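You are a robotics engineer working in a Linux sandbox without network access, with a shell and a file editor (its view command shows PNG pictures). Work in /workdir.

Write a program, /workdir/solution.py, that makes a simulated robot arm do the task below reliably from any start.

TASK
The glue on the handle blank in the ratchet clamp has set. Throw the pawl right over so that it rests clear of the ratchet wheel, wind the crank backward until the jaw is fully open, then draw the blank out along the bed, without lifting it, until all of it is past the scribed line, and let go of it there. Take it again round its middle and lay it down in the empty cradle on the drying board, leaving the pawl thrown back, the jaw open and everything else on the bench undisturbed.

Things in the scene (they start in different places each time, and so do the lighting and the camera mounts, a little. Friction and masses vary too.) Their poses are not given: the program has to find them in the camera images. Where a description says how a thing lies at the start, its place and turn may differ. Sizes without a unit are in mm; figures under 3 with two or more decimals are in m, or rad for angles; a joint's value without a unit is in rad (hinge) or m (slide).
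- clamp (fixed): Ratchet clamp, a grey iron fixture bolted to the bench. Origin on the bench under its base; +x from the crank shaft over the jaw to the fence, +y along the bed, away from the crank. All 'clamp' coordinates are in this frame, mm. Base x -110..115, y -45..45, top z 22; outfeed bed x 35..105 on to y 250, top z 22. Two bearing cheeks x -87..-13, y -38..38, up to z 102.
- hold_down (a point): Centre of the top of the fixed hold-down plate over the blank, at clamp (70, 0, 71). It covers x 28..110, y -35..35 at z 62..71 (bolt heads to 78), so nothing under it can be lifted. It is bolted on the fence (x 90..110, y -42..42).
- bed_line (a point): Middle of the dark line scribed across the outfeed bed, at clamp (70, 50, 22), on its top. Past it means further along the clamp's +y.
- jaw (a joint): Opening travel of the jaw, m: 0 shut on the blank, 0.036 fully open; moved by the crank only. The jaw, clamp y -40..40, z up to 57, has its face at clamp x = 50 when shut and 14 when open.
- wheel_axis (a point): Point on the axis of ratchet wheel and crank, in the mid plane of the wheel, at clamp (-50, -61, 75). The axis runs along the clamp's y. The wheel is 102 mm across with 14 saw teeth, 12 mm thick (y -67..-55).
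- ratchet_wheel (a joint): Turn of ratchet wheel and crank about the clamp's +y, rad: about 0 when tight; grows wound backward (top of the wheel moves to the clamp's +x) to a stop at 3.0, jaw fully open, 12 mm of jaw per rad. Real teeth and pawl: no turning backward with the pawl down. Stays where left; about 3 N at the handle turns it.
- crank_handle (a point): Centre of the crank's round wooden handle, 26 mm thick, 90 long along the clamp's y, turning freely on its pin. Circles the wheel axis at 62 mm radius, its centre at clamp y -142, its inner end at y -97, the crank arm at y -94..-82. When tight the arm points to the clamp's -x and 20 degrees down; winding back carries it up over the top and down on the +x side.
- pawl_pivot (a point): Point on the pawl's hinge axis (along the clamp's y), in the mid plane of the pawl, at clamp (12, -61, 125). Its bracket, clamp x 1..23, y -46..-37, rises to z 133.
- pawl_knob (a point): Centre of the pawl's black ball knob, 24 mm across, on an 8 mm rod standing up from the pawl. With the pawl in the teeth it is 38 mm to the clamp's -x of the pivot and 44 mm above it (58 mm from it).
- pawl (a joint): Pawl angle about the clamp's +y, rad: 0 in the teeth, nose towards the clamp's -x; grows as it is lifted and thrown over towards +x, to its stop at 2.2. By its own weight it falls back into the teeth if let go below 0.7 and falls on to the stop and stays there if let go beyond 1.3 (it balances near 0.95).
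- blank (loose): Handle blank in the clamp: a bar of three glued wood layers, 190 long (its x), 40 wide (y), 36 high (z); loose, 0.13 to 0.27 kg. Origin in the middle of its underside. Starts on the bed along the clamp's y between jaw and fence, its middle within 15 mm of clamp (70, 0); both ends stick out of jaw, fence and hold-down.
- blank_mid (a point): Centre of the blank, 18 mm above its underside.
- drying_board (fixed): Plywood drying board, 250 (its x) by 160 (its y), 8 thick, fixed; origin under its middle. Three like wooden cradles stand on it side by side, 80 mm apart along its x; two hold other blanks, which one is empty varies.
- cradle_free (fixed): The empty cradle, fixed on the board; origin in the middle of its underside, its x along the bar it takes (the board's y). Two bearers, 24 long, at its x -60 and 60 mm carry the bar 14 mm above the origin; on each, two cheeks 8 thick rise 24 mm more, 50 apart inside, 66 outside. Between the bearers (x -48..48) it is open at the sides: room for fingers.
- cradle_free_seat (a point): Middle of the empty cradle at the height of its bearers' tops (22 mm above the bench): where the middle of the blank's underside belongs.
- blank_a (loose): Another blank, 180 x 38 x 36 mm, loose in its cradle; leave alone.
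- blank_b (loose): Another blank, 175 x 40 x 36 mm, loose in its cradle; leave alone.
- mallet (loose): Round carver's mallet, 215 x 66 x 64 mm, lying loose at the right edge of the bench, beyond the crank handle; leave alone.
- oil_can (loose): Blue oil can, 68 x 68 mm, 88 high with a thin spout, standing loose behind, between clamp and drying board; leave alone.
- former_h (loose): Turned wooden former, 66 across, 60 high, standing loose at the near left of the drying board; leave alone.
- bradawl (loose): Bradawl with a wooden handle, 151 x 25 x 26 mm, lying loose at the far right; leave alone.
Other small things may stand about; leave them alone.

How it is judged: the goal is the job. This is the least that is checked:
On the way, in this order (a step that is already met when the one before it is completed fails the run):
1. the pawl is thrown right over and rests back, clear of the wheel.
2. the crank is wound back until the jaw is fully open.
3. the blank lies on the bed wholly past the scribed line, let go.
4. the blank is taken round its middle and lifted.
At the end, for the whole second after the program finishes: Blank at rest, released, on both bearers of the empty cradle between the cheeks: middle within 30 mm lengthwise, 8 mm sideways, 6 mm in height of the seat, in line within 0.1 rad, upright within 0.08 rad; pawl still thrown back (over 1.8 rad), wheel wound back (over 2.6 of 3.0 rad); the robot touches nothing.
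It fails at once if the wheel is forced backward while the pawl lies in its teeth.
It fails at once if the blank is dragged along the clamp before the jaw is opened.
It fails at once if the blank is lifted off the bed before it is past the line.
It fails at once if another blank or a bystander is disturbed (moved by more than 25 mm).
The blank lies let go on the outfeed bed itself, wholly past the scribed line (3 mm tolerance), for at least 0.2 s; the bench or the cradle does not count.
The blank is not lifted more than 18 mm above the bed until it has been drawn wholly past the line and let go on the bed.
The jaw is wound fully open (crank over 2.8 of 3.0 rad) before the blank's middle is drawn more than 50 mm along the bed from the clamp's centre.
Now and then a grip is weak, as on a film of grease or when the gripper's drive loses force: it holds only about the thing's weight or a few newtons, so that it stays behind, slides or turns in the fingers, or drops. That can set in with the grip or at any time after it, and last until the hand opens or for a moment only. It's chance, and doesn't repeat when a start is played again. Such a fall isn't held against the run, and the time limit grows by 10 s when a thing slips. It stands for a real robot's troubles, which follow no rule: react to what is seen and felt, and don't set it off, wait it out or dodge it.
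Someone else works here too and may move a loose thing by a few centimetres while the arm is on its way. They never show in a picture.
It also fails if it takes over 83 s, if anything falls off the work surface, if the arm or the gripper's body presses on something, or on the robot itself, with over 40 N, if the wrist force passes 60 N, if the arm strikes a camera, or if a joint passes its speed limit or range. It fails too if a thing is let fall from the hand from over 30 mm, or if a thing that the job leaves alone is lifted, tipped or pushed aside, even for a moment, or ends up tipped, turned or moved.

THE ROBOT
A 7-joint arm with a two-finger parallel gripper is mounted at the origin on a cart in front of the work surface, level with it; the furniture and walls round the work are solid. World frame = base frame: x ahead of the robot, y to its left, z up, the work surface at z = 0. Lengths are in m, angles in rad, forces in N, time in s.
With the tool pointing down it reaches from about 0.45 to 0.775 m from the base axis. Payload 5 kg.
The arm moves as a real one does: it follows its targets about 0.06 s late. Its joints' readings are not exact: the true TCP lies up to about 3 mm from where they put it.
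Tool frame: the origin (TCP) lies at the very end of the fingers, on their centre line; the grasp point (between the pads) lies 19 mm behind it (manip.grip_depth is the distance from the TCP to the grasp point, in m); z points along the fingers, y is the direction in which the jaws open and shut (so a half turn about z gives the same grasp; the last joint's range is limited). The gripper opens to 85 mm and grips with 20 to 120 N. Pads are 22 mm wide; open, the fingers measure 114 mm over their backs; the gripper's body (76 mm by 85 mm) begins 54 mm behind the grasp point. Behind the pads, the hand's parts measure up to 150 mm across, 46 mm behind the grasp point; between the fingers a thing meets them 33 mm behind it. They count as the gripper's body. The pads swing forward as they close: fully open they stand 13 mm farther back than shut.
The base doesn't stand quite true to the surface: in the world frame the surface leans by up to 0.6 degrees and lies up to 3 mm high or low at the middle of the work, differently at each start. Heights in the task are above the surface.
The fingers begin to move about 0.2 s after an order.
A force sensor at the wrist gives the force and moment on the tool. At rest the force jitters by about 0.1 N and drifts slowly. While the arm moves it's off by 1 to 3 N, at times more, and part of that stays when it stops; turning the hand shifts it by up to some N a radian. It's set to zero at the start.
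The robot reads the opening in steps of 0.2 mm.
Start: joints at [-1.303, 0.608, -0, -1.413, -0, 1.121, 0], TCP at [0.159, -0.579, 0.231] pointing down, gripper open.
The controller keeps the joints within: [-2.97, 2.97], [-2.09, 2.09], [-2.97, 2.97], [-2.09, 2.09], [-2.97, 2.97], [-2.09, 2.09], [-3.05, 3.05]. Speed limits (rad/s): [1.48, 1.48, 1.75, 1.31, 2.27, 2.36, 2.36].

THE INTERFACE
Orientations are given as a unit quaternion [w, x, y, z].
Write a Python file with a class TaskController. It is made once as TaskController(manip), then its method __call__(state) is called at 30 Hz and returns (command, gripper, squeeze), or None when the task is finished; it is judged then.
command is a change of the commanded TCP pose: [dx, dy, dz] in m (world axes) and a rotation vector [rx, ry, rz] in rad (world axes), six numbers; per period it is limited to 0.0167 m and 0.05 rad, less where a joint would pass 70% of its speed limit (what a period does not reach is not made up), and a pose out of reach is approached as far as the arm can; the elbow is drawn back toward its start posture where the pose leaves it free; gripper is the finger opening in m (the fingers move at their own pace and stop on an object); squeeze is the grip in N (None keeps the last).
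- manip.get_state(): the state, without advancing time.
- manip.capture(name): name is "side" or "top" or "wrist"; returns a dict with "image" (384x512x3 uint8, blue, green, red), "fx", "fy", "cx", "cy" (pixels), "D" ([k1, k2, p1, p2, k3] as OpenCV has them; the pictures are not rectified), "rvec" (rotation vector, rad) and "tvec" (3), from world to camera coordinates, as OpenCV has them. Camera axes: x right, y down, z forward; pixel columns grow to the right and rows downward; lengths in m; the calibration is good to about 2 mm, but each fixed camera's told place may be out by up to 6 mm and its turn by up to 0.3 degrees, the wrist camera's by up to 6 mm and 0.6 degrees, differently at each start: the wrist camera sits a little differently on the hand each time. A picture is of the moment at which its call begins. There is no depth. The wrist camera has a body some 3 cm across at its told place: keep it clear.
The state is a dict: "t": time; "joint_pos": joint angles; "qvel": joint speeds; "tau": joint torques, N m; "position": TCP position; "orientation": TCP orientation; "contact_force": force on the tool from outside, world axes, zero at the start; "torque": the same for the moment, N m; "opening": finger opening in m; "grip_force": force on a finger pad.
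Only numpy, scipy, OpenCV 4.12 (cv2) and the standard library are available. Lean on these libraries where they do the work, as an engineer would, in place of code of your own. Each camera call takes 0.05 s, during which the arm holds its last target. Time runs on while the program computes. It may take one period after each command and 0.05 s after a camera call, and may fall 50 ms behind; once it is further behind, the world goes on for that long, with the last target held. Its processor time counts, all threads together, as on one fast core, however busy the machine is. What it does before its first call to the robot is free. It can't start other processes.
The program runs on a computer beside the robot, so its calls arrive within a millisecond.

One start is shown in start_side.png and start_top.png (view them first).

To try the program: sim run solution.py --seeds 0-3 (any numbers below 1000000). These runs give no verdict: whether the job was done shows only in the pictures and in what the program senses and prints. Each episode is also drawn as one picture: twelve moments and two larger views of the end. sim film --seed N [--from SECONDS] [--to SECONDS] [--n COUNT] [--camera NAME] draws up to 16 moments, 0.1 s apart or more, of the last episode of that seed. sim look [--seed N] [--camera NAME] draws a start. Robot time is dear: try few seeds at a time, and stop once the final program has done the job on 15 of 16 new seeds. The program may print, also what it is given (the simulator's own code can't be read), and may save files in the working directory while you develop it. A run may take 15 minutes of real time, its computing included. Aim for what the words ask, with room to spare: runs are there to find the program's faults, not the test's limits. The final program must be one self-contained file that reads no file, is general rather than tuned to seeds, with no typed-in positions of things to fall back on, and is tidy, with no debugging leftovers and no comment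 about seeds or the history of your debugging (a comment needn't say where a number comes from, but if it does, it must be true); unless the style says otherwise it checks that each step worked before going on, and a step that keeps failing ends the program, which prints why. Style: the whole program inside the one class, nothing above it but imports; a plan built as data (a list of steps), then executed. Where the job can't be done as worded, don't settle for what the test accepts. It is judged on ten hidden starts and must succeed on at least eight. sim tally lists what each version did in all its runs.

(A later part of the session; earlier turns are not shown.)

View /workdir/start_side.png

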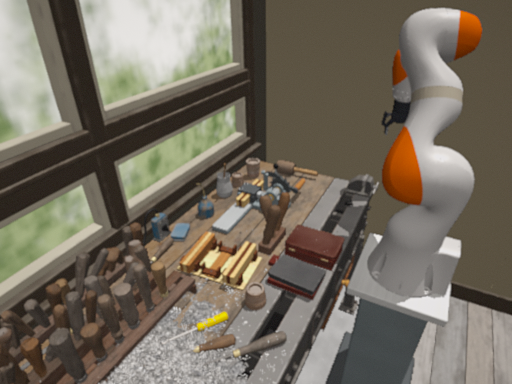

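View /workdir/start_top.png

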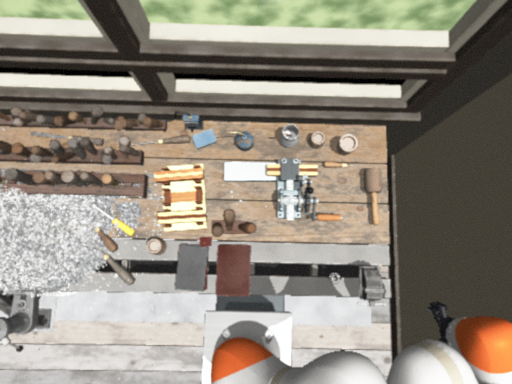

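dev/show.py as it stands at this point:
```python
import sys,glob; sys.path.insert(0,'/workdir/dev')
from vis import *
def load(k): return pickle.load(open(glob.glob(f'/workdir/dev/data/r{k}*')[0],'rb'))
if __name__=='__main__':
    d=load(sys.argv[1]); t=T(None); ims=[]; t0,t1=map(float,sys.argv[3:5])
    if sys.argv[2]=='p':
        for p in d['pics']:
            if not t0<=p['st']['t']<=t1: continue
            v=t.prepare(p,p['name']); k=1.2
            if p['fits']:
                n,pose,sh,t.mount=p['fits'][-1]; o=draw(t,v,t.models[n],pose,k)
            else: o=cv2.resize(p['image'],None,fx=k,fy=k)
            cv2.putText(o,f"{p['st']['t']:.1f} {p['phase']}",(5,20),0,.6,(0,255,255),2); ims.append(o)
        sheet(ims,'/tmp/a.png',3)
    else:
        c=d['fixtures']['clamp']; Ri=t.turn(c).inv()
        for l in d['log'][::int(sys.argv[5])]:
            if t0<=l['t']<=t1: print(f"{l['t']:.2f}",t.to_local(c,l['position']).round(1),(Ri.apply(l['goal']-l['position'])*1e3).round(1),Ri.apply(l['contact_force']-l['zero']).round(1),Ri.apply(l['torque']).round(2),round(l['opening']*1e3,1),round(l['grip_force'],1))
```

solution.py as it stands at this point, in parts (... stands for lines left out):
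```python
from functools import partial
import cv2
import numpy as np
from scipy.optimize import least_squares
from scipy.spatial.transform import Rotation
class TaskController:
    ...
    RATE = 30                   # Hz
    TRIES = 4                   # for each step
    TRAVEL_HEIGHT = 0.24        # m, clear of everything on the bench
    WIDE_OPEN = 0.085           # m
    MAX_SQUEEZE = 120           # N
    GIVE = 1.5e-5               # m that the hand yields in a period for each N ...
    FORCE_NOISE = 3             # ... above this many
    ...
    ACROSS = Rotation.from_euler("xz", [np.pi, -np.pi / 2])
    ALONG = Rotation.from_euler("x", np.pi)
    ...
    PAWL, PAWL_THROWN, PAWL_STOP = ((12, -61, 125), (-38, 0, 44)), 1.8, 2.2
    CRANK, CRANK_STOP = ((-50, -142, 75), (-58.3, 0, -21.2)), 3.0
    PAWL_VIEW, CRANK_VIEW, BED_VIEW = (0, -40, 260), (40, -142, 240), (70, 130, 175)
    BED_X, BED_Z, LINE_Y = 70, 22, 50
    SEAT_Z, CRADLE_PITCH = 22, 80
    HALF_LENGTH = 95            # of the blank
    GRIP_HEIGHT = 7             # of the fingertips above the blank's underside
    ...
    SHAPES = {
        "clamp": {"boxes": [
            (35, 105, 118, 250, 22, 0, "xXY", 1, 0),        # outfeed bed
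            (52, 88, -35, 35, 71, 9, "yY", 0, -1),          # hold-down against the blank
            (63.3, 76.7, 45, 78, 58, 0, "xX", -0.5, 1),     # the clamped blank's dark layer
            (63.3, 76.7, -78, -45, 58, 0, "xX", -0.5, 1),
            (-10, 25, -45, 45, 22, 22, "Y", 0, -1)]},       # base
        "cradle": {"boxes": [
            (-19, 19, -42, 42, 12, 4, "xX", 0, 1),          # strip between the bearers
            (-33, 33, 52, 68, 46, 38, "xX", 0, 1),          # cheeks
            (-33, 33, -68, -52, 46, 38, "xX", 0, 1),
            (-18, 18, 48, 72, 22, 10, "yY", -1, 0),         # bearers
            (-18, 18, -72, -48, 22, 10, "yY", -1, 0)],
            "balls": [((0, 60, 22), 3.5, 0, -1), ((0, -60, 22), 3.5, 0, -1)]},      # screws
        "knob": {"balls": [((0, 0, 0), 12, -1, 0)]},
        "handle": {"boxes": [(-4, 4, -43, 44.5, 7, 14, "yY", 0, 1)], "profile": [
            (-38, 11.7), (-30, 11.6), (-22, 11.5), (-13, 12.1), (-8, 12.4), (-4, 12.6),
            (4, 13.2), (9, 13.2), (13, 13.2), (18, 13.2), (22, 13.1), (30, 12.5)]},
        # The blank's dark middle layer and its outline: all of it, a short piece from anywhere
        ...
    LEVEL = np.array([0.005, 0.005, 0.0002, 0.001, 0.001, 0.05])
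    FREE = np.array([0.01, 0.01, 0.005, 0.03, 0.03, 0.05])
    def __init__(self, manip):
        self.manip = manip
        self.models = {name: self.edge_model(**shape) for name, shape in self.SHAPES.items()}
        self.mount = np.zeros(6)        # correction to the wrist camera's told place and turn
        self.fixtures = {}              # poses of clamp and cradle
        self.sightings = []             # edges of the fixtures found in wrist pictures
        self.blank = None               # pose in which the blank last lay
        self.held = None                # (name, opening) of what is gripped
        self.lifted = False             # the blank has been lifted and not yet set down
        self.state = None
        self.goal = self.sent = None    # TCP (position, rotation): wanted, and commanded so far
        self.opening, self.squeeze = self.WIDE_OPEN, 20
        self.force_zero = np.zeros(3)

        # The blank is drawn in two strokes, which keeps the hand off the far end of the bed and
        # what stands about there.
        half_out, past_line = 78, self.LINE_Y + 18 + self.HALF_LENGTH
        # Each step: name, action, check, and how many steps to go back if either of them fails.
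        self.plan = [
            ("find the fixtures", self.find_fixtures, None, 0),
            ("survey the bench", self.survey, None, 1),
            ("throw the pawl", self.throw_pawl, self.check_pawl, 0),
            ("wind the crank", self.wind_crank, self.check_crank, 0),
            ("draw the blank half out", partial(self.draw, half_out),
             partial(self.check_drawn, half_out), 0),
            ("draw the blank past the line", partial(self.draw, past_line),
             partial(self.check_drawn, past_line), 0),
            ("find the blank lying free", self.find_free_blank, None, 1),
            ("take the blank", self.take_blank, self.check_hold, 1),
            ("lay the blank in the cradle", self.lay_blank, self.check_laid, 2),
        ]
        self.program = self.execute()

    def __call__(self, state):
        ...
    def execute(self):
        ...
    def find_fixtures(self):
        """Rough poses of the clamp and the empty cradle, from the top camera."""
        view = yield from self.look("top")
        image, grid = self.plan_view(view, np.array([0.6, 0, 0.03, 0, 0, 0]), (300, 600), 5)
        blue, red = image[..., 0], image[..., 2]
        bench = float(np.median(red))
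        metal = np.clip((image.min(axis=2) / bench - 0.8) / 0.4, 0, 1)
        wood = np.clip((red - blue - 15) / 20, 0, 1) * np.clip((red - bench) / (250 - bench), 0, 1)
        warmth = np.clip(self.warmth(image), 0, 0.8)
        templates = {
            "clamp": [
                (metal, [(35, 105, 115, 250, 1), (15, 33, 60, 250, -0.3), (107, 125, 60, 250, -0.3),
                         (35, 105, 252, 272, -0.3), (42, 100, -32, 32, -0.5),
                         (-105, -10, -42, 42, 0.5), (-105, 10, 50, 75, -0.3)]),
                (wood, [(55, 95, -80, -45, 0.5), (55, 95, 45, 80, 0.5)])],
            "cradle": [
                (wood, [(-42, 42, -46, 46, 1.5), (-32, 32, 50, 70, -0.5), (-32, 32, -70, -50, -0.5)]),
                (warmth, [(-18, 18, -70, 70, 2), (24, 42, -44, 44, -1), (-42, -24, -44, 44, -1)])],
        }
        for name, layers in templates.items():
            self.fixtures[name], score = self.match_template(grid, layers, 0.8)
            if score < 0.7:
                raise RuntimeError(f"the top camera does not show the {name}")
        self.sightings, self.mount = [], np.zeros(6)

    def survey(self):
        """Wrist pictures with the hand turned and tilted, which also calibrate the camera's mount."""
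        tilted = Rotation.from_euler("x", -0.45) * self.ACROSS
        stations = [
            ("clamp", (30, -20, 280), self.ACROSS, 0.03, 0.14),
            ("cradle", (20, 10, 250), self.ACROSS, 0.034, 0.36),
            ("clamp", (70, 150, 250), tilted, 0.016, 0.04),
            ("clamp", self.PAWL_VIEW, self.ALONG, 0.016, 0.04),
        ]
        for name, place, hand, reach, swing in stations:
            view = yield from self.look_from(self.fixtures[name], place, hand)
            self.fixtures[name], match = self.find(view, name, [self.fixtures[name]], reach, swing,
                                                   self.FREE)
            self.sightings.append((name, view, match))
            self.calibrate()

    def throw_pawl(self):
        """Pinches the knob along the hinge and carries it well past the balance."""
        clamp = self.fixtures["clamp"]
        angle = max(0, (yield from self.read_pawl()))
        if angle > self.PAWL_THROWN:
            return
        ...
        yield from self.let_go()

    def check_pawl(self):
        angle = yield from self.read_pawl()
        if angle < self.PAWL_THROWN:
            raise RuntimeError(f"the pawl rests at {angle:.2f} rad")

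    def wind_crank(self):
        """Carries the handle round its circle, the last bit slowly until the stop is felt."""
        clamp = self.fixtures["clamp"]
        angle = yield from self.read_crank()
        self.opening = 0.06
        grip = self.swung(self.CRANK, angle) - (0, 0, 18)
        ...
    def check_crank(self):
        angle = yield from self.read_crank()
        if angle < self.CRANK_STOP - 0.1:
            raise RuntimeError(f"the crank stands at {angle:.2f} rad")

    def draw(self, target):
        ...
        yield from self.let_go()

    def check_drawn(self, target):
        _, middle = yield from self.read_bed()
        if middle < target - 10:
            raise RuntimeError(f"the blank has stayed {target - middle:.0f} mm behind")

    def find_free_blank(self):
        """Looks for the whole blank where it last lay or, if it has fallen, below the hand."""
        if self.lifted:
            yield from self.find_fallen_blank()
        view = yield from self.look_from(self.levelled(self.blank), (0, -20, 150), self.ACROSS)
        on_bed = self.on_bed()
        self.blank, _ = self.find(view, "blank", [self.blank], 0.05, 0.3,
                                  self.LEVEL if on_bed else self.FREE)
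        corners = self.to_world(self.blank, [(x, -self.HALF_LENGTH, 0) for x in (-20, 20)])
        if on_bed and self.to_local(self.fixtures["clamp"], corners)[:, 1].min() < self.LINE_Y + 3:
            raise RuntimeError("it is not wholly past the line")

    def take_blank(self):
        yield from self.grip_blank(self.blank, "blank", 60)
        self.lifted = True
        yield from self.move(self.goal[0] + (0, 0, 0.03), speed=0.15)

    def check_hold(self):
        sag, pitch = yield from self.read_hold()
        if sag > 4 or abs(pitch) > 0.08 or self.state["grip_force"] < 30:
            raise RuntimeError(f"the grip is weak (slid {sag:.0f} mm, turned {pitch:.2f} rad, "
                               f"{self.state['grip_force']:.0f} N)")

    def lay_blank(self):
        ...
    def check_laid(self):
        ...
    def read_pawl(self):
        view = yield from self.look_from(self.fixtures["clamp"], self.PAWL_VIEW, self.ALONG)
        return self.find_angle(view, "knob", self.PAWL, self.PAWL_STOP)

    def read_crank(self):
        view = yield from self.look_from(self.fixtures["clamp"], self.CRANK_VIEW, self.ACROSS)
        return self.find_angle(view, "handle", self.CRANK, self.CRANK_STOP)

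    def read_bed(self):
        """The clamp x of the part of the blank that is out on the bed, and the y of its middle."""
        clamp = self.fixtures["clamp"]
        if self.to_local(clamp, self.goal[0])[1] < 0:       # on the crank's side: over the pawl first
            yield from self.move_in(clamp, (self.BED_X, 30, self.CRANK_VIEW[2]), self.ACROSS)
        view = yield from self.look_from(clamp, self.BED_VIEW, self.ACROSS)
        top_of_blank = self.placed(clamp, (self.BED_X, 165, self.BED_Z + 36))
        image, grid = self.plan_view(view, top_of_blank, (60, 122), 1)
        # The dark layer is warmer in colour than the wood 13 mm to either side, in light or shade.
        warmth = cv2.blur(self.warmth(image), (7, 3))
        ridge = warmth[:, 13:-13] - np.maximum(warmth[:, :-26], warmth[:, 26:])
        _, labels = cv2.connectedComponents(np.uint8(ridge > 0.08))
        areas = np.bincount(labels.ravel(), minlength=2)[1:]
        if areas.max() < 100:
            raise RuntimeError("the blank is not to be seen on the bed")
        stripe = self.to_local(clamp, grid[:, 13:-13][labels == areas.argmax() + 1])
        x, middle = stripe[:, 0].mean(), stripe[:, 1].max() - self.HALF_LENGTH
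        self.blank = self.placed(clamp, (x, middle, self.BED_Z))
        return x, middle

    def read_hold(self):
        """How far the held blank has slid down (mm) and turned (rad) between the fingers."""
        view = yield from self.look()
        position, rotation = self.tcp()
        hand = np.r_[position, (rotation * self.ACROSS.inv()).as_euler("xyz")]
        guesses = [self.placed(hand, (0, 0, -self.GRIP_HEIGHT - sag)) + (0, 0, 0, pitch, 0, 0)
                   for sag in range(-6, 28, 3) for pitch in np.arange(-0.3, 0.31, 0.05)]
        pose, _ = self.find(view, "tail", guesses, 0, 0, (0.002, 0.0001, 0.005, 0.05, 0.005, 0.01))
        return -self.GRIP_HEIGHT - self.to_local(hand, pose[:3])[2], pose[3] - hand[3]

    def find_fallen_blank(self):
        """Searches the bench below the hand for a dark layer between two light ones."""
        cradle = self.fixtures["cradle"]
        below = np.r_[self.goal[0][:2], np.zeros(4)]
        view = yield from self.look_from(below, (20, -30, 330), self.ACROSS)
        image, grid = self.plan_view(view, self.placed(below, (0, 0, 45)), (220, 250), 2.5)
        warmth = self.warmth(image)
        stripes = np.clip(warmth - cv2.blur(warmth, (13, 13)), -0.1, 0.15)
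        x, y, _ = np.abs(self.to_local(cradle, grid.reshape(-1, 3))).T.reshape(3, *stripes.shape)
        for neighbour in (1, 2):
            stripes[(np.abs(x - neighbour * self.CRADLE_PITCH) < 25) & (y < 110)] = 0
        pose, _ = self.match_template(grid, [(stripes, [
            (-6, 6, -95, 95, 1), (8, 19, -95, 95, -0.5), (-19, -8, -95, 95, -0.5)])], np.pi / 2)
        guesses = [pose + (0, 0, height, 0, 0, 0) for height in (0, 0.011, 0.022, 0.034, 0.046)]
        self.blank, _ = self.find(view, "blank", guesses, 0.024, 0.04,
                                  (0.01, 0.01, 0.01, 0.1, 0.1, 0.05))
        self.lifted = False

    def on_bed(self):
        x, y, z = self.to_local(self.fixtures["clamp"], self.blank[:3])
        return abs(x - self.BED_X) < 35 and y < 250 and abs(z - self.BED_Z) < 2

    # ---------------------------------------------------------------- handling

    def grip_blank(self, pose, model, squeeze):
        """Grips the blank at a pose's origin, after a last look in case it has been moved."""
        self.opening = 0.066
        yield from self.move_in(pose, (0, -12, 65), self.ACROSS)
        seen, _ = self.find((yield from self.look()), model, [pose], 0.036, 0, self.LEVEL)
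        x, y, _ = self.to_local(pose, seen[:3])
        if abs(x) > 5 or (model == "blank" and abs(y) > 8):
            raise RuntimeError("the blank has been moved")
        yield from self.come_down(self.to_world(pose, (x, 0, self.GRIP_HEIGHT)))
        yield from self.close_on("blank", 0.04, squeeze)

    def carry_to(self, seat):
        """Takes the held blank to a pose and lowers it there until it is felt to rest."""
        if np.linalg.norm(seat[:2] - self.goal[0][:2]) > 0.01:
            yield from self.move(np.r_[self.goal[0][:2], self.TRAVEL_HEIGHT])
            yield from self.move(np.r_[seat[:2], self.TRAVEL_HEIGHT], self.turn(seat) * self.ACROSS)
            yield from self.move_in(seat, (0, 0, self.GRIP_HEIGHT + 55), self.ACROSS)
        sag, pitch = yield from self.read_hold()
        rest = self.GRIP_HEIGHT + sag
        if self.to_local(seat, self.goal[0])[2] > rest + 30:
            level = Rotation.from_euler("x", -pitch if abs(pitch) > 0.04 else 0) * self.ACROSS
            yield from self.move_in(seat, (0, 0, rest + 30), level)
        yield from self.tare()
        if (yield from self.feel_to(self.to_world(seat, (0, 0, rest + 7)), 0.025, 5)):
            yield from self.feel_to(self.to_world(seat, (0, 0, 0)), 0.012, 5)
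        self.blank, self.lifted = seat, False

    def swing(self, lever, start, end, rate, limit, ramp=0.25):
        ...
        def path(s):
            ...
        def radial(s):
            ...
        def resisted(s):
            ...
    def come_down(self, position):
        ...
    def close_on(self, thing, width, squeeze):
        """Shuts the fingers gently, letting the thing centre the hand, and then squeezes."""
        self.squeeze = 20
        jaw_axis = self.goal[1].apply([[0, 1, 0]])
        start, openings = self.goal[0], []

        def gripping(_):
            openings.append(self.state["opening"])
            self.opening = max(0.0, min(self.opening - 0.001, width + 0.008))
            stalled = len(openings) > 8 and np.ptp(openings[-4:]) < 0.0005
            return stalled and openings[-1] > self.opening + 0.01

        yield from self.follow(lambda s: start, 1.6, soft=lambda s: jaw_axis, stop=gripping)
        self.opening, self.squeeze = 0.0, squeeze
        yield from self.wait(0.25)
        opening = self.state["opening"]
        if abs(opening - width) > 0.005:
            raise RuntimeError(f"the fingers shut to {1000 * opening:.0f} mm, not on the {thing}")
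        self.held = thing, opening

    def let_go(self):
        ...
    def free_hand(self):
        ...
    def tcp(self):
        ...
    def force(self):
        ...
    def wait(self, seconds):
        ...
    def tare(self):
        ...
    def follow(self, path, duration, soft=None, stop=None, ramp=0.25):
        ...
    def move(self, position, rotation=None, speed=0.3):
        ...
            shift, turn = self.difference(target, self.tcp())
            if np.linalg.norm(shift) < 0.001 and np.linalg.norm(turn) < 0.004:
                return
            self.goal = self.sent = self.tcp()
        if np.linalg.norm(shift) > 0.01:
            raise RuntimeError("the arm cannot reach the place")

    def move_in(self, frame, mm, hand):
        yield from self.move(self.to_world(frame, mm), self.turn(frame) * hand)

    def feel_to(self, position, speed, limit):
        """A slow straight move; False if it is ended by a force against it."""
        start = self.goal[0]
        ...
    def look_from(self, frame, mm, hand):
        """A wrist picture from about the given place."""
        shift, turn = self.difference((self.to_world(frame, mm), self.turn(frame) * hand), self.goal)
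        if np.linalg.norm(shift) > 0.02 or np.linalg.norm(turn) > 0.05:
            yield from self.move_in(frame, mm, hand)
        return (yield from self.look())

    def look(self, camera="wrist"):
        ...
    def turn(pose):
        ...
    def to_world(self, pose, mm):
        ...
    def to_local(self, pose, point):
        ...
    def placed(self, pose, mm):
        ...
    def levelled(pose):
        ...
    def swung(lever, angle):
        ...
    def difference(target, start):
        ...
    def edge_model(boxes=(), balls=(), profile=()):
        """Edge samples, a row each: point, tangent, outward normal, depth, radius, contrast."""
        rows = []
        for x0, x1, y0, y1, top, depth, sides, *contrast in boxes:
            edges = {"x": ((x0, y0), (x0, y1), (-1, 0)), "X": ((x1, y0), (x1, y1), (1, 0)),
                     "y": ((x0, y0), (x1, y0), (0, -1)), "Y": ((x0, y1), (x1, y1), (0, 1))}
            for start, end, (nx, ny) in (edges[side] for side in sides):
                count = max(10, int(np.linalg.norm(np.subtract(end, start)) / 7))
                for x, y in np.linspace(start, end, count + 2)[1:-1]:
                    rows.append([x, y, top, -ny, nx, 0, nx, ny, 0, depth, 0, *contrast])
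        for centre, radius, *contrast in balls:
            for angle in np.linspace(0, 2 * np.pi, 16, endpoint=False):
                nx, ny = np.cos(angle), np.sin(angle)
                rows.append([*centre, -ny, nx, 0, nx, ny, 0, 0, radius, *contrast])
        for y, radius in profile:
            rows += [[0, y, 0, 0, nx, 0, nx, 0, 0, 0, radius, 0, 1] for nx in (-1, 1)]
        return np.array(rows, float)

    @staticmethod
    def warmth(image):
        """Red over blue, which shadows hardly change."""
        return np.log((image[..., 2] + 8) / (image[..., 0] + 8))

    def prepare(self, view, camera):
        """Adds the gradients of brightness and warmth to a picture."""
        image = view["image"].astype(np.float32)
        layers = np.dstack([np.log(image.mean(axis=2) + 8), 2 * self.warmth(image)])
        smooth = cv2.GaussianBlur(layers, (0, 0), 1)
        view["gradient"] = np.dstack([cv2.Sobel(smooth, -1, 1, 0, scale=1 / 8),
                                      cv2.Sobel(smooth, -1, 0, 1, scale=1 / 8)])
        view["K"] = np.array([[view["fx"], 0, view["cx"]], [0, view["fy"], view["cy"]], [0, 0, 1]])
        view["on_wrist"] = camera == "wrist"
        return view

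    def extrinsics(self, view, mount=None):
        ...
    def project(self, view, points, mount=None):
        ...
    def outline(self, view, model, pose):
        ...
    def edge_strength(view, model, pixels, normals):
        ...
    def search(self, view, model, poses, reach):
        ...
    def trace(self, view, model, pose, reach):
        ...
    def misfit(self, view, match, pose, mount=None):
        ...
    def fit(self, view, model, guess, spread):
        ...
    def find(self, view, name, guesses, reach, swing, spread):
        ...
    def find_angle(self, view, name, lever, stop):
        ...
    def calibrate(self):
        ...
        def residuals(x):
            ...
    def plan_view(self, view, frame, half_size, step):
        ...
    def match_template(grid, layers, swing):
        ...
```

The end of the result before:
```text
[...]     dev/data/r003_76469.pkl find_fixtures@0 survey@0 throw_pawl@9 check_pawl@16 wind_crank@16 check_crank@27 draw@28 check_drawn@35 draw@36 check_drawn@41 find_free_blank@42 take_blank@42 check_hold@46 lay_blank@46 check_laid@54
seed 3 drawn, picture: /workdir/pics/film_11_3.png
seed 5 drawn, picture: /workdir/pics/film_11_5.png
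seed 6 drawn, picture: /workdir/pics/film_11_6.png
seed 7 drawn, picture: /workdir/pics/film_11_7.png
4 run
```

```bash
cd /workdir; python3 dev/show.py 003_87866 l 44.6 46.8 2; cat > /tmp/e.py <<'E'
import sys; sys.path.insert(0,'dev')
from show import *
import os
rows=[]
for f in sorted(glob.glob('dev/data/r*.pkl'))[1:]:
    d=pickle.load(open(f,'rb')); t=T(None); t.mount=d['mount']; c=d['fixtures']['clamp']
    for p in d['pics']:
        if p['phase']=='check_drawn':
            t.prepare(p,'wrist'); image,grid=t.plan_view(p,t.placed(c,(70,165,58)),(60,122),1)
            w=cv2.blur(t.warmth(image),(7,3)); L=w-.4*cv2.blur(np.log(image.mean(2)+8),(7,3)); r=(L[:,13:-13]-np.maximum(L[:,:-26],L[:,26:]))
            print(os.path.basename(f),r.max(1)[::14].round(2)); print('      w',w[:,57][::14].round(2))
            rows.append(np.vstack([image[:,13:-13].astype(np.uint8),cv2.cvtColor(np.uint8(((r>.25)&(w[:,13:-13]>.3))*255),8)]))
        if p['fits'] and p['fits'][-1][0]=='tail':
            po=p['fits'][-1][1]; from scipy.spatial.transform import Rotation as R
            h=np.r_[p['st']['position'],(R.from_quat(p['st']['orientation'],scalar_first=True)*t.ACROSS.inv()).as_euler('xyz')]; print('   hand',t.to_local(h,po[:3]).round(1),(po-h)[3:].round(3))
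cv2.imwrite('/tmp/a.png',cv2.resize(np.hstack(rows),None,fx=1.5,fy=1.5))
E
python3 /tmp/e.py
```

View /tmp/a.png

```text
44.65 [ 66.4 161.9  40.8] [-0.1  1.2 -5.9] [ 0.2  0.5 -0.3] [-0. -0.  0.] 65.9 0.0
44.72 [ 66.4 162.9  36.2] [-0.  1. -5.] [ 0.2  0.1 -0.4] [-0.    0.   -0.01] 65.9 0.0
44.78 [ 66.3 163.7  32.2] [ 0.   0.6 -2.8] [ 0.5  0.1 -1.1] [ 0.01  0.   -0.  ] 65.9 0.0
44.85 [ 66.2 164.3  29.7] [ 0.1  0.1 -0.7] [ 0.3 -0.  -1.1] [-0.   -0.01 -0.01] 65.9 0.0
44.92 [ 66.3 164.4  29. ] [ 0.1 -0.   0. ] [-0.  -0.  -0.6] [-0.01 -0.01 -0.01] 65.9 0.0
44.98 [ 66.3 164.4  29. ] [ 0. -0.  0.] [ 0.  -0.2  0. ] [-0.01 -0.01 -0.01] 65.9 0.0
45.05 [ 66.4 164.4  29. ] [-0. -0. -0.] [ 0.2 -0.2 -0.1] [-0.   -0.01 -0.01] 65.9 0.0
45.12 [ 66.4 164.4  29. ] [-0. -0. -0.] [ 0.1 -0.2 -0.2] [-0.01 -0.01 -0.01] 62.5 0.0
45.18 [ 66.4 164.4  29. ] [-0. -0. -0.] [ 0.2 -0.2 -0.1] [-0.   -0.01 -0.  ] 53.0 0.0
45.25 [ 66.4 164.4  29. ] [-0.  0. -0.] [ 0.2 -0.1 -0.1] [-0.   -0.01 -0.01] 44.4 0.0
45.32 [ 66.4 164.4  29. ] [-0. -0. -0.] [ 0.2 -0.1 -0. ] [-0.   -0.01 -0.01] 42.1 0.0
45.38 [ 66.4 164.4  29.1] [-0.1  0.  -0.1] [ 0.4 -0.1  3.4] [-0.03  0.15 -0.05] 40.2 4.1
45.45 [ 66.5 164.4  29.2] [-0.1  0.  -0.2] [ 0.1 -0.1  3.6] [-0.04  0.12 -0.02] 39.7 20.1
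45.52 [ 66.5 164.4  29.2] [0. 0. 0.] [ 0.1 -0.2  3.8] [-0.06  0.12 -0.03] 39.7 20.1
45.58 [ 66.6 164.3  29.4] [-0.2  0.  -0.2] [-0.1 -0.3  3.4] [-0.02  0.15 -0.05] 39.0 60.4
45.65 [ 66.6 164.3  29.3] [-0.1  0.  -0.1] [ 0.3 -0.1 -0.7] [-0.04 -0.02 -0.01] 39.7 19.1
45.72 [ 66.5 164.4  29.2] [-0.1  0.  -0.1] [ 0.5 -0.2  0.3] [-0.04 -0.04 -0.  ] 39.9 4.6
45.78 [ 66.5 164.4  29.2] [-0.1  0.  -0. ] [ 0.4 -0.2  0.3] [-0.04 -0.04 -0.01] 40.0 4.0
45.85 [ 66.5 164.4  29.2] [-0.1  0.   0.2] [ 0.5 -0.1 -0.2] [-0.02 -0.05 -0.01] 40.0 3.9
45.92 [ 66.5 164.4  29.4] [-0.   0.   1.1] [ 0.5  0.  -0.8] [-0.01 -0.04 -0.02] 40.0 3.8
45.98 [ 66.4 164.4  30.2] [0.  0.  2.9] [ 0.3  0.4 -1.2] [-0.   -0.04 -0.  ] 40.0 3.7
46.05 [ 66.4 164.4  32.2] [0. 0. 5.] [ 0.   0.1 -1.4] [-0.01 -0.04 -0.01] 40.0 3.5
46.12 [ 66.4 164.4  35.9] [0.1 0.  6.8] [-0.2  0.2 -1.4] [ 0.   -0.04  0.  ] 40.0 3.1
46.18 [ 66.4 164.4  41.1] [0.  0.  7.4] [ 0.5  0.2 -0.8] [-0.02 -0.04  0.01] 40.0 2.8
46.25 [ 66.4 164.4  46.8] [-0.   0.   6.6] [ 0.2 -0.1 -0.4] [-0.    0.05 -0.01] 39.9 3.6
46.32 [ 66.5 164.4  52.1] [-0.1  0.   4.7] [-0.2 -0.4  0. ] [-0.01  0.05  0.01] 39.7 3.9
46.38 [ 66.5 164.4  56. ] [-0.1  0.   2.5] [-0.  -0.4  0.9] [-0.02 -0.03  0.  ] 33.3 0.0
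46.45 [ 66.6 164.5  58.2] [-0.2 -0.   0.3] [ 0.1 -0.3  1.1] [-0.02 -0.01 -0.01] 22.6 0.0
46.52 [ 66.6 164.5  58.7] [-0.2 -0.  -0.2] [ 0.  -0.1 -0.2] [-0.01 -0.01 -0.01] 12.0 0.0
46.58 [ 66.5 164.5  58.6] [-0.1 -0.  -0.1] [ 0.  -0.  -0.3] [-0.   -0.01 -0.01] 1.5 0.0
46.65 [ 66.4 164.5  58.6] [-0. -0. -0.] [ 0.  -0.1 -0.3] [-0.01 -0.01 -0.01] 3.8 0.0
46.72 [ 66.4 164.5  58.5] [-0. -0. -0.] [ 0.  -0.  -0.2] [-0.01 -0.01 -0.  ] 13.4 0.0
46.78 [ 66.4 164.4  58.5] [-0.  0. -0.] [ 0.  -0.  -0.2] [-0.01 -0.01 -0.01] 23.5 0.0
r001_98841.pkl [0.   0.02 0.33 0.42 0.45 0.48 0.49 0.53 0.56 0.53 0.38 0.48 0.49 0.5  0.51 0.51 0.04 0.12]
      w [0.   0.02 0.49 0.57 0.61 0.63 0.63 0.66 0.67 0.7  0.69 0.65 0.65 0.66 0.67 0.67 0.16 0.24]
r002_28064.pkl [0.61 0.68 0.67 0.66 0.64 0.64 0.65 0.64 0.63 0.62 0.03 0.02 0.01 0.   0.2  0.14 0.14 0.06]
      w [ 0.76  0.75  0.75  0.76  0.75  0.75  0.75  0.76  0.75  0.74  0.01  0.01  0.01  0.02  0.36  0.35 -0.05 -0.39]
r002_28064.pkl [0.26 0.02 0.68 0.69 0.7  0.68 0.68 0.67 0.67 0.65 0.66 0.65 0.63 0.64 0.64 0.63 0.15 0.07]
      w [-0.04  0.01  0.74  0.74  0.75  0.74  0.75  0.74  0.74  0.74  0.75  0.74  0.73  0.75  0.75  0.74 -0.05 -0.38]
   hand [ 0.9  0.2 -7.6] [-0.012  0.     0.001]
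   hand [ 0.9  0.2 -7.3] [-0.01   0.001  0.007]
r003_51790.pkl [0.46 0.46 0.45 0.45 0.44 0.45 0.44 0.45 0.45 0.45 0.14 0.07 0.   0.22 0.17 0.09 0.12 0.13]
      w [0.6  0.59 0.58 0.58 0.58 0.58 0.58 0.58 0.57 0.57 0.01 0.01 0.01 0.02 0.21 0.21 0.24 0.21]
r003_51790.pkl [0.26 0.1  0.44 0.45 0.46 0.45 0.44 0.45 0.46 0.46 0.48 0.64 0.64 0.63 0.64 0.63 0.12 0.12]
      w [-0.01  0.02  0.58  0.59  0.59  0.58  0.57  0.58  0.59  0.59  0.58  0.63  0.63  0.63  0.63  0.63  0.24  0.21]
   hand [-0.6  0.  -5.7] [-0.01  -0.001  0.003]
   hand [-0.5 -0.  -6.6] [-0.002  0.     0.003]
r003_57722.pkl [0.74 0.74 0.72 0.7  0.68 0.57 0.56 0.61 0.62 0.65 0.04 0.28 0.31 0.11 0.13 0.25 0.2  0.13]
      w [0.72 0.73 0.72 0.72 0.72 0.69 0.69 0.69 0.7  0.72 0.02 0.02 0.02 0.02 0.25 0.2  0.19 0.2 ]
r003_57722.pkl [0.16 0.15 0.69 0.71 0.72 0.6  0.6  0.63 0.61 0.6  0.59 0.59 0.62 0.63 0.64 0.63 0.2  0.13]
      w [-0.02  0.01  0.73  0.72  0.73  0.69  0.7   0.71  0.69  0.69  0.7   0.69  0.72  0.72  0.72  0.7   0.2   0.21]
   hand [ 0.2  0.  -7.2] [-0.02  -0.001  0.001]
   hand [ 0.2  0.  -6.9] [-0.013  0.     0.001]
r003_76469.pkl [0.6  0.6  0.46 0.46 0.44 0.45 0.45 0.51 0.5  0.43 0.01 0.07 0.01 0.04 0.21 0.21 0.19 0.16]
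      w [0.73 0.72 0.67 0.68 0.67 0.67 0.66 0.71 0.7  0.7  0.01 0.01 0.01 0.01 0.24 0.25 0.24 0.24]
r003_76469.pkl [0.03 0.03 0.46 0.46 0.45 0.44 0.45 0.5  0.5  0.42 0.54 0.54 0.55 0.55 0.61 0.63 0.18 0.16]
      w [-0.03  0.01  0.66  0.67  0.66  0.65  0.65  0.7   0.71  0.72  0.73  0.72  0.73  0.73  0.7   0.71  0.24  0.24]
   hand [-0.2 -0.  -5.9] [-0.016  0.002 -0.   ]
   hand [-0.2 -0.  -5.8] [-0.011  0.002  0.   ]
r003_87866.pkl [0.72 0.74 0.74 0.72 0.71 0.63 0.62 0.62 0.71 0.69 0.05 0.   0.   0.01 0.03 0.06 0.33 0.07]
      w [ 0.74  0.75  0.74  0.73  0.73  0.73  0.73  0.72  0.75  0.74 -0.01 -0.01 -0.01  0.03  0.27  0.27  0.28  0.29]
r003_87866.pkl [0.   0.02 0.69 0.67 0.67 0.61 0.61 0.6  0.69 0.72 0.71 0.71 0.7  0.69 0.69 0.72 0.33 0.08]
      w [-0.06  0.03  0.72  0.74  0.73  0.73  0.72  0.71  0.72  0.74  0.73  0.73  0.73  0.72  0.73  0.74  0.28  0.29]
   hand [-0.9  0.2 -4.7] [-0.049 -0.002 -0.   ]
   hand [-1.1  0.1 -3.7] [-0.031 -0.001  0.002]
```

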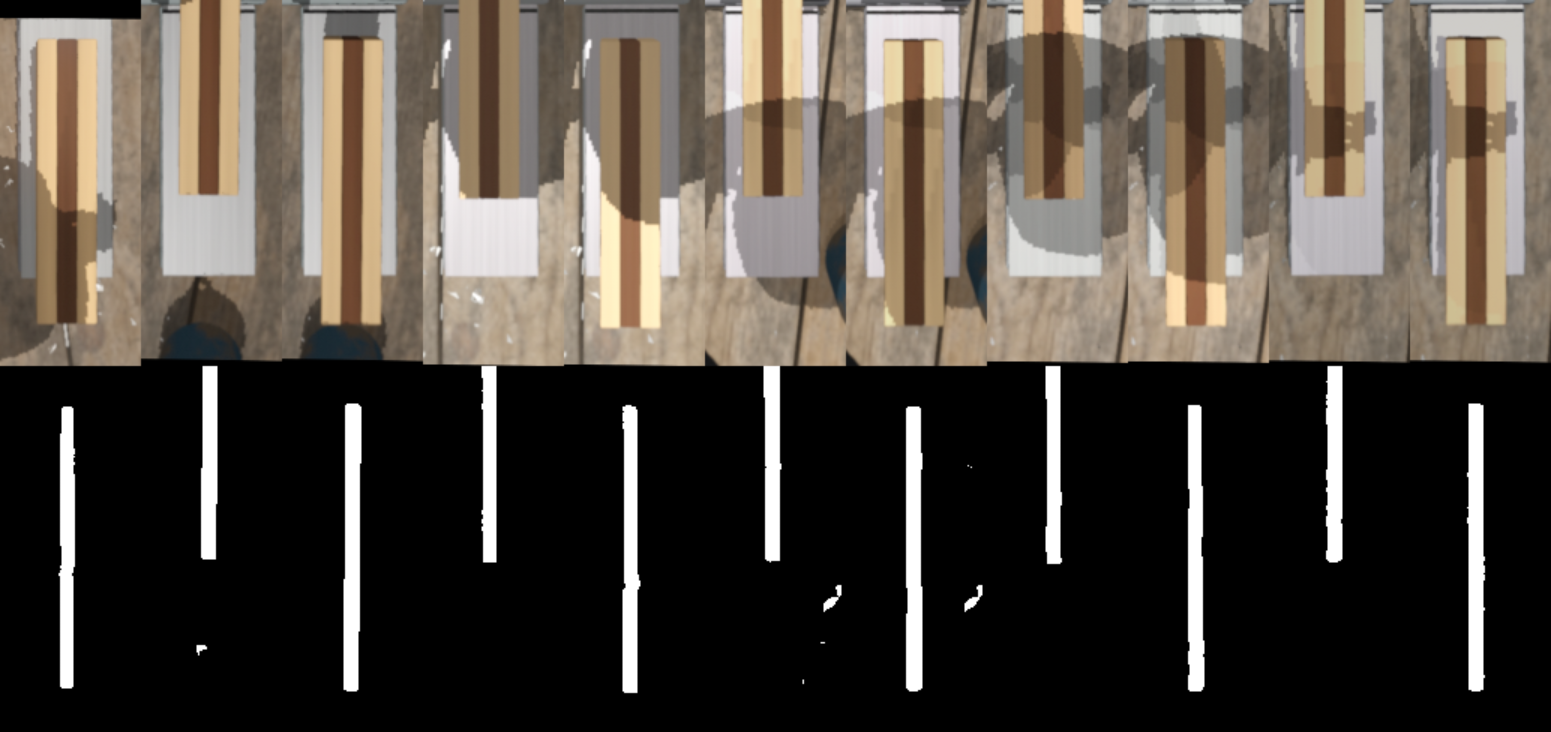

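```bash
cd /workdir; python3 - <<'E'
s=open('solution.py').read()
def rep(a,b):
    global s
    assert s.count(a)==1,a
    s=s.replace(a,b)
def between(a,b,new):
    global s
    i=s.index(a); j=s.index(b,i); s=s[:i]+new+s[j:]
between('    def read_bed','    def read_hold','''    def read_bed(self):
        """The clamp x of the blank where it is nearest the clamp, and the clamp y of its middle."""
        clamp = self.fixtures["clamp"]
        view = yield from self.look_from(clamp, self.BED_VIEW, self.ACROSS)
        top_of_blank = self.placed(clamp, (self.BED_X, 165, self.BED_Z + 36))
        image, grid = self.plan_view(view, top_of_blank, (60, 122), 1)
        # The middle layer is a warm brown, darker than the wood 13 mm to either side of it.
        brown = cv2.blur(self.brownness(image), (7, 3))
        ridge = brown[:, 13:-13] - np.maximum(brown[:, :-26], brown[:, 26:])
        mask = np.uint8((ridge > 0.2) & (cv2.blur(self.warmth(image), (7, 3))[:, 13:-13] > 0.33))
        mask = cv2.morphologyEx(mask, cv2.MORPH_OPEN, np.ones((3, 5)))
        _, labels = cv2.connectedComponents(cv2.morphologyEx(mask, cv2.MORPH_CLOSE, np.ones((13, 1))))
        areas = np.bincount(labels.ravel(), minlength=2)[1:]
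        if areas.max() < 100:
            raise RuntimeError("the blank is not to be seen on the bed")
        xs, ys, _ = self.to_local(clamp, grid[:, 13:-13][labels == areas.argmax() + 1]).T
        x, middle = xs[ys < ys.min() + 40].mean(), ys.max() - self.HALF_LENGTH
        self.blank = self.placed(clamp, (x, middle, self.BED_Z))
        return x, middle

''')
between('    def find_free_blank','    def take_blank','''    def find_free_blank(self):
        """Finds the whole blank near where it last lay or, if it has fallen, below the hand."""
        if self.lifted:
            yield from self.find_fallen_blank()
        view = yield from self.look_from(self.levelled(self.blank), (0, -20, 150), self.ACROSS)
        pose, _ = self.find(view, "blank", [self.blank], 0.05, 0.3,
                            self.LEVEL if self.on_bed(self.blank) else self.FREE)
        self.blank = self.settled(pose)
        corners = self.to_world(self.blank, [(x, -self.HALF_LENGTH, 0) for x in (-20, 20)])
        rear = self.to_local(self.fixtures["clamp"], corners)[:, 1].min()
        if self.on_bed(self.blank) and rear < self.LINE_Y + 3:
            raise RuntimeError("it is not wholly past the line")

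''')
rep('''    def check_hold(self):''','''    def raise_blank(self):
        yield from self.move(np.r_[self.goal[0][:2], self.TRAVEL_HEIGHT])

    def check_hold(self):''')
rep('''            ("lay the blank in the cradle", self.lay_blank, self.check_laid, 2),''','''            ("raise the blank", self.raise_blank, self.check_hold, 2),
            ("lay the blank in the cradle", self.lay_blank, self.check_laid, 3),''')
between('    def find_fallen_blank','    # ---------------------------------------------------------------- handling','''    def find_fallen_blank(self):
        """Searches the bench below the hand for a dark layer between two light ones."""
        below = np.r_[self.goal[0][:2], np.zeros(4)]
        view = yield from self.look_from(below, (0, -20, 300), self.ACROSS)
        image, grid = self.plan_view(view, self.placed(below, (0, 30, 45)), (220, 220), 2.5)
        brown = self.brownness(image)
        stripes = np.clip(brown - cv2.blur(brown, (13, 13)), -0.2, 0.3)
        x, y, _ = np.abs(self.to_local(self.fixtures["cradle"], grid.reshape(-1, 3))).T
        for cradle in (1, 2):                               # leave out the other blanks
            occupied = (np.abs(x - cradle * self.CRADLE_PITCH) < 25) & (y < 110)
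            stripes[occupied.reshape(stripes.shape)] = 0
        pose, _ = self.match_template(grid, [(stripes, [
            (-6, 6, -95, 95, 1), (8, 19, -95, 95, -0.5), (-19, -8, -95, 95, -0.5)])], np.pi / 2)
        if pose[5] < -0.8:                                  # beyond the last joint's range
            pose[5] += np.pi
        guesses = [pose + (0, 0, height, 0, 0, 0) for height in (0, 0.011, 0.022, 0.034, 0.046)]
        pose, _ = self.find(view, "blank", guesses, 0.024, 0.04, (0.01, 0.01, 0.01, 0.1, 0.03, 0.05))
        self.blank, self.lifted = self.settled(pose), False

    def on_bed(self, pose):
        x, y, z = self.to_local(self.fixtures["clamp"], pose[:3])
        return abs(x - self.BED_X) < 35 and y < 250 and abs(z - self.BED_Z) < 7

    def settled(self, pose):
        """A seen pose of the blank, without the errors of height and tilt that one picture leaves."""
        clamp = self.fixtures["clamp"]
        if self.on_bed(pose):
            x, y, _ = self.to_local(clamp, pose[:3])
            return np.r_[self.placed(clamp, (x, y, self.BED_Z))[:5], pose[5]]
        return pose * (1, 1, 1, abs(pose[3]) > 0.06, 0, 1)

''')
rep('''            yield from self.move(np.r_[self.goal[0][:2], self.TRAVEL_HEIGHT])
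            yield from self.move(np.r_[seat[:2], self.TRAVEL_HEIGHT], self.turn(seat) * self.ACROSS)
            yield from self.move_in(seat, (0, 0, self.GRIP_HEIGHT + 55), self.ACROSS)
''','''            yield from self.travel(self.to_world(seat, (0, 0, self.GRIP_HEIGHT + 55)),
                                   self.turn(seat) * self.ACROSS)
''')
rep('''        if np.linalg.norm(seat[:2] - self.goal[0][:2]) > 0.01:
            yield from self.travel(self.to_world(seat, (0, 0, self.GRIP_HEIGHT + 55)),
                                   self.turn(seat) * self.ACROSS)
''','''        if np.linalg.norm(self.to_local(seat, self.goal[0])) > 60:
            yield from self.travel(self.to_world(seat, (0, 0, self.GRIP_HEIGHT + 55)),
                                   self.turn(seat) * self.ACROSS, near=0.01)
''')
rep('''    def move_in(self''','''    def travel(self, position, rotation, near):
        """A move that goes over the top of everything, unless the place is near (m) in plan."""
        if np.linalg.norm(position[:2] - self.goal[0][:2]) > near:
            if self.goal[0][2] < self.TRAVEL_HEIGHT - 0.015:
                yield from self.move(np.r_[self.goal[0][:2], self.TRAVEL_HEIGHT])
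            if position[2] < self.TRAVEL_HEIGHT - 0.015:
                yield from self.move(np.r_[position[:2], self.TRAVEL_HEIGHT], rotation)
        yield from self.move(position, rotation)

    def move_in(self''')
between('        shift, turn = self.difference((self.to_world(frame, mm)','        return (yield from self.look())','''        target = self.to_world(frame, mm), self.turn(frame) * hand
        shift, turn = self.difference(target, self.goal)
        if np.linalg.norm(shift) > 0.02 or np.linalg.norm(turn) > 0.05:
            yield from self.travel(*target, near=0.1)
''')
rep('''    def prepare(self''','''    def brownness(self, image):
        return self.warmth(image) - 0.4 * np.log(image.mean(axis=2) + 8)

    def prepare(self''')
rep('''        self.held = thing, opening
''','''        if self.state["grip_force"] < squeeze / 2:
            raise RuntimeError(f"the grip on the {thing} is weak ({self.state['grip_force']:.0f} N)")
        self.held = thing, opening
''')
rep('''                count = max(10, int(np.linalg.norm(np.subtract(end, start)) / 7))
''','''                spacing = 7 / np.count_nonzero(contrast)    # closer where the edge is surer
                count = max(10, int(np.linalg.norm(np.subtract(end, start)) / spacing))
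''')
rep('''        self.sightings, self.mount = [], np.zeros(6)
''','')
rep('''        for name, place, hand, reach, swing in stations:''','''        self.sightings = []
        for name, place, hand, reach, swing in stations:''')
rep('self.survey, None, 1)','self.survey, None, 0)')
rep("self.ACROSS, 0.03, 0.14)","self.ACROSS, 0.036, 0.16)"); rep("self.ACROSS, 0.034, 0.36)","self.ACROSS, 0.04, 0.36)")
rep("self.CRANK_STOP - 0.1:","self.CRANK_STOP - 0.12:")
open('solution.py','w').write(s)
E
cat > dev/inject.py <<'E'
Logged = TaskController
class TaskController(Logged):
    def __init__(s,m):
        super().__init__(m); s.done={}; s.until=-1; s.since=None
    def __call__(s,st):
        out=super().__call__(st)
        if out is None: return None
        k=int(s.pics[0]['image'].sum())%3 if s.pics else 0
        s.since=(s.since or st['t']) if s.held else None
        ph,dt,dur=[('throw_pawl',.7,.5),('wind_crank',.3,.7),('draw',.3,.6)][FAULT]
        if s.held and s.phase==ph and st['t']-s.since>dt and ph not in s.done: s.done[ph]=1; s.until=st['t']+dur; s.w=s.held[1]; s.say('INJECT',ph)
        if s.held and s.phase=='lay_blank' and st['t']-s.ev[-1][0]>DROP and 'd' not in s.done: s.done['d']=1; s.until=st['t']+.2; s.w=s.held[1]; s.say('INJECT drop')
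        return (out[0],s.w+.004,out[2]) if st['t']<s.until else out
E
cat > dev/inj.sh <<'E'
cd /workdir; n=$(ls dev/data/r*.pkl | wc -l); (cat solution.py; echo "RUN=$n;FAULT=$2;DROP=$3"; cat dev/wrap.py dev/inject.py) > dev/injected.py; sim run dev/injected.py --seeds $1
E
bash dev/inj.sh 8 0 0.4;  bash dev/inj.sh 9 1 0.8
```

```text
seed 8: stopped at 68.48 s: the force at the wrist passed 60 N (68.48 s, 2.08 s of it while the program computed)
  peaks (forces smoothed over 0.04 s; joint_speed as a share of its limit): {'wrist_N': 93.02, 'joint_speed': 0.7}
  printed:
    8.8 mount [ 1.396 -1.184  3.832 -6.842 -3.245 17.198] {'clamp': array([ 606.43 , -180.209,    0.996,    1.085,    0.688,   71.076]), 'cradle': array([ 521.029,  256.448,    0.444,    2.429,    1.482, -181.746])} [1.0, 0.98, 1.0, 0.99] | 8.9 knob -0.085 1.0 | 12.2 INJECT throw_pawl | 13.0 s: could not throw the pawl: the knob has slipped from the fingers.
    15.0 knob 0.095 1.0 | 22.1 knob 2.09 0.94 | 24.0 handle 0.11 1.0 | 34.0 handle 2.99 1.0 | 36.3 bed [70.3 -4. ] | 37.2 piece [71.  80.  21.9] [ 0.   -0.   -0.01] 1.0 | 42.3 bed [65.7 78. ] | 42.4 bed [65.7 78. ] | 43.4 piece [66.5 78.  22. ] [ 0.    0.   -0.03] 1.0 | 48.5 bed [ 66.8 164. ] | 48.5 blank [ 68.6 163.8  22. ] [ 0.    0.   -0.02] 0.98 | 49.8 blank [ 68.9 163.4  22.1] [-0.    0.   -0.02] 1.0 | 52.8 hold [-1.48 -0.03] 0.97 60 | 54.3 hold [-1.864 -0.013] 0.99 60 | 54.7 INJECT drop | 55.2 s: could not lay the blank in the cradle: the blank has slipped from the fingers.
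    57.1 s: could not find the blank lying free: the blank is not to be seen (11% of its edges found).
    59.2 bed [ 26.4 191. ] | 59.3 bed [ 26.4 191. ] | 60.3 blank [ 111.5  -91.8 -117.8] [0.25 0.   0.04] 0.92 | 63.0 s: could not find the blank lying free: the blank is not to be seen (28% of its edges found).
    66.5 bed [ 26.4 191. ] | 66.5 bed [ 26.4 191. ] | 67.3 blank [ 28.7 230.7 -88.9] [ 0.01 -0.   -0.22] 0.51 | 68.5 s: could not take the blank: the hand has run into something.
seed 8 drawn, picture: /workdir/pics/film_12_8.png
1 run
seed 9: ran (68.88 s, 1.42 s of it while the program computed)
  peaks (forces smoothed over 0.04 s; joint_speed as a share of its limit): {'wrist_N': 18.88, 'joint_speed': 0.7}
  printed:
    9.1 mount [ 4.566 -1.664  2.141 -0.124 -2.107 15.181] {'clamp': array([ 552.925, -176.13 ,    0.85 ,   -0.394,    1.596,   69.739]), 'cradle': array([ 578.349,  263.097,   -2.114,    1.449,    1.645, -255.398])} [1.0, 0.93, 0.99, 1.0] | 9.2 knob -0.07 1.0 | 16.4 knob 2.105 0.94 | 18.4 handle 0.11 1.0 | 21.9 INJECT wind_crank | 22.9 s: could not wind the crank: the handle has slipped from the fingers.
    26.4 handle 0.41 1.0 | 36.2 handle 2.96 1.0 | 38.4 bed [70.5 10. ] | 39.4 piece [70.4 96.1 22. ] [-0. -0. -0.] 1.0 | 44.3 bed [66.5 18. ] | 44.3 s: could not draw the blank half out: the blank has stayed 60 mm behind.
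    44.4 bed [66.5 18. ] | 45.4 piece [66.4 96.1 22.1] [-0. -0. -0.] 1.0 | 50.3 bed [ 66.5 140. ] | 50.3 bed [ 66.5 140. ] | 51.3 piece [ 66.6 100.1  22.1] [-0. -0. -0.] 1.0 | 55.8 bed [ 67.5 163. ] | 55.9 blank [ 67.7 164.1  22. ] [-0.    0.   -0.01] 0.99 | 57.1 blank [ 67.7 163.7  22.2] [-0.   -0.   -0.01] 1.0 | 60.1 hold [-1.207 -0.015] 1.0 60 | 61.5 hold [-0.679 -0.025] 0.94 60 | 62.3 INJECT drop | 62.8 s: could not lay the blank in the cradle: the blank has slipped from the fingers.
    64.8 s: could not find the blank lying free: the blank is not to be seen (0% of its edges found).
    67.2 s: could not draw the blank past the line: the blank is not to be seen on the bed.
    67.3 s: could not draw the blank past the line: the blank is not to be seen on the bed.
    67.4 s: could not draw the blank past the line: the blank is not to be seen on the bed.
    67.5 s: could not draw the blank past the line: the blank is not to be seen on the bed.
    Giving up: failed 4 times to draw the blank past the line.
    dev/data/r008_17913.pkl find_fixtures@0 survey@0 throw_pawl@9 check_pawl@16 wind_crank@16 wind_crank@24 check_crank@35 draw@36 check_drawn@43 draw@44 check_drawn@49 draw@50 check_drawn@55 find_free_blank@56 take_blank@56 check_hold@60 raise_blank@60 check_hold@61 lay_blank@62 find_free_blank@64 draw@65 draw@67 draw@67 draw@67
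seed 9 drawn, picture: /workdir/pics/film_13_9.png
1 run
```

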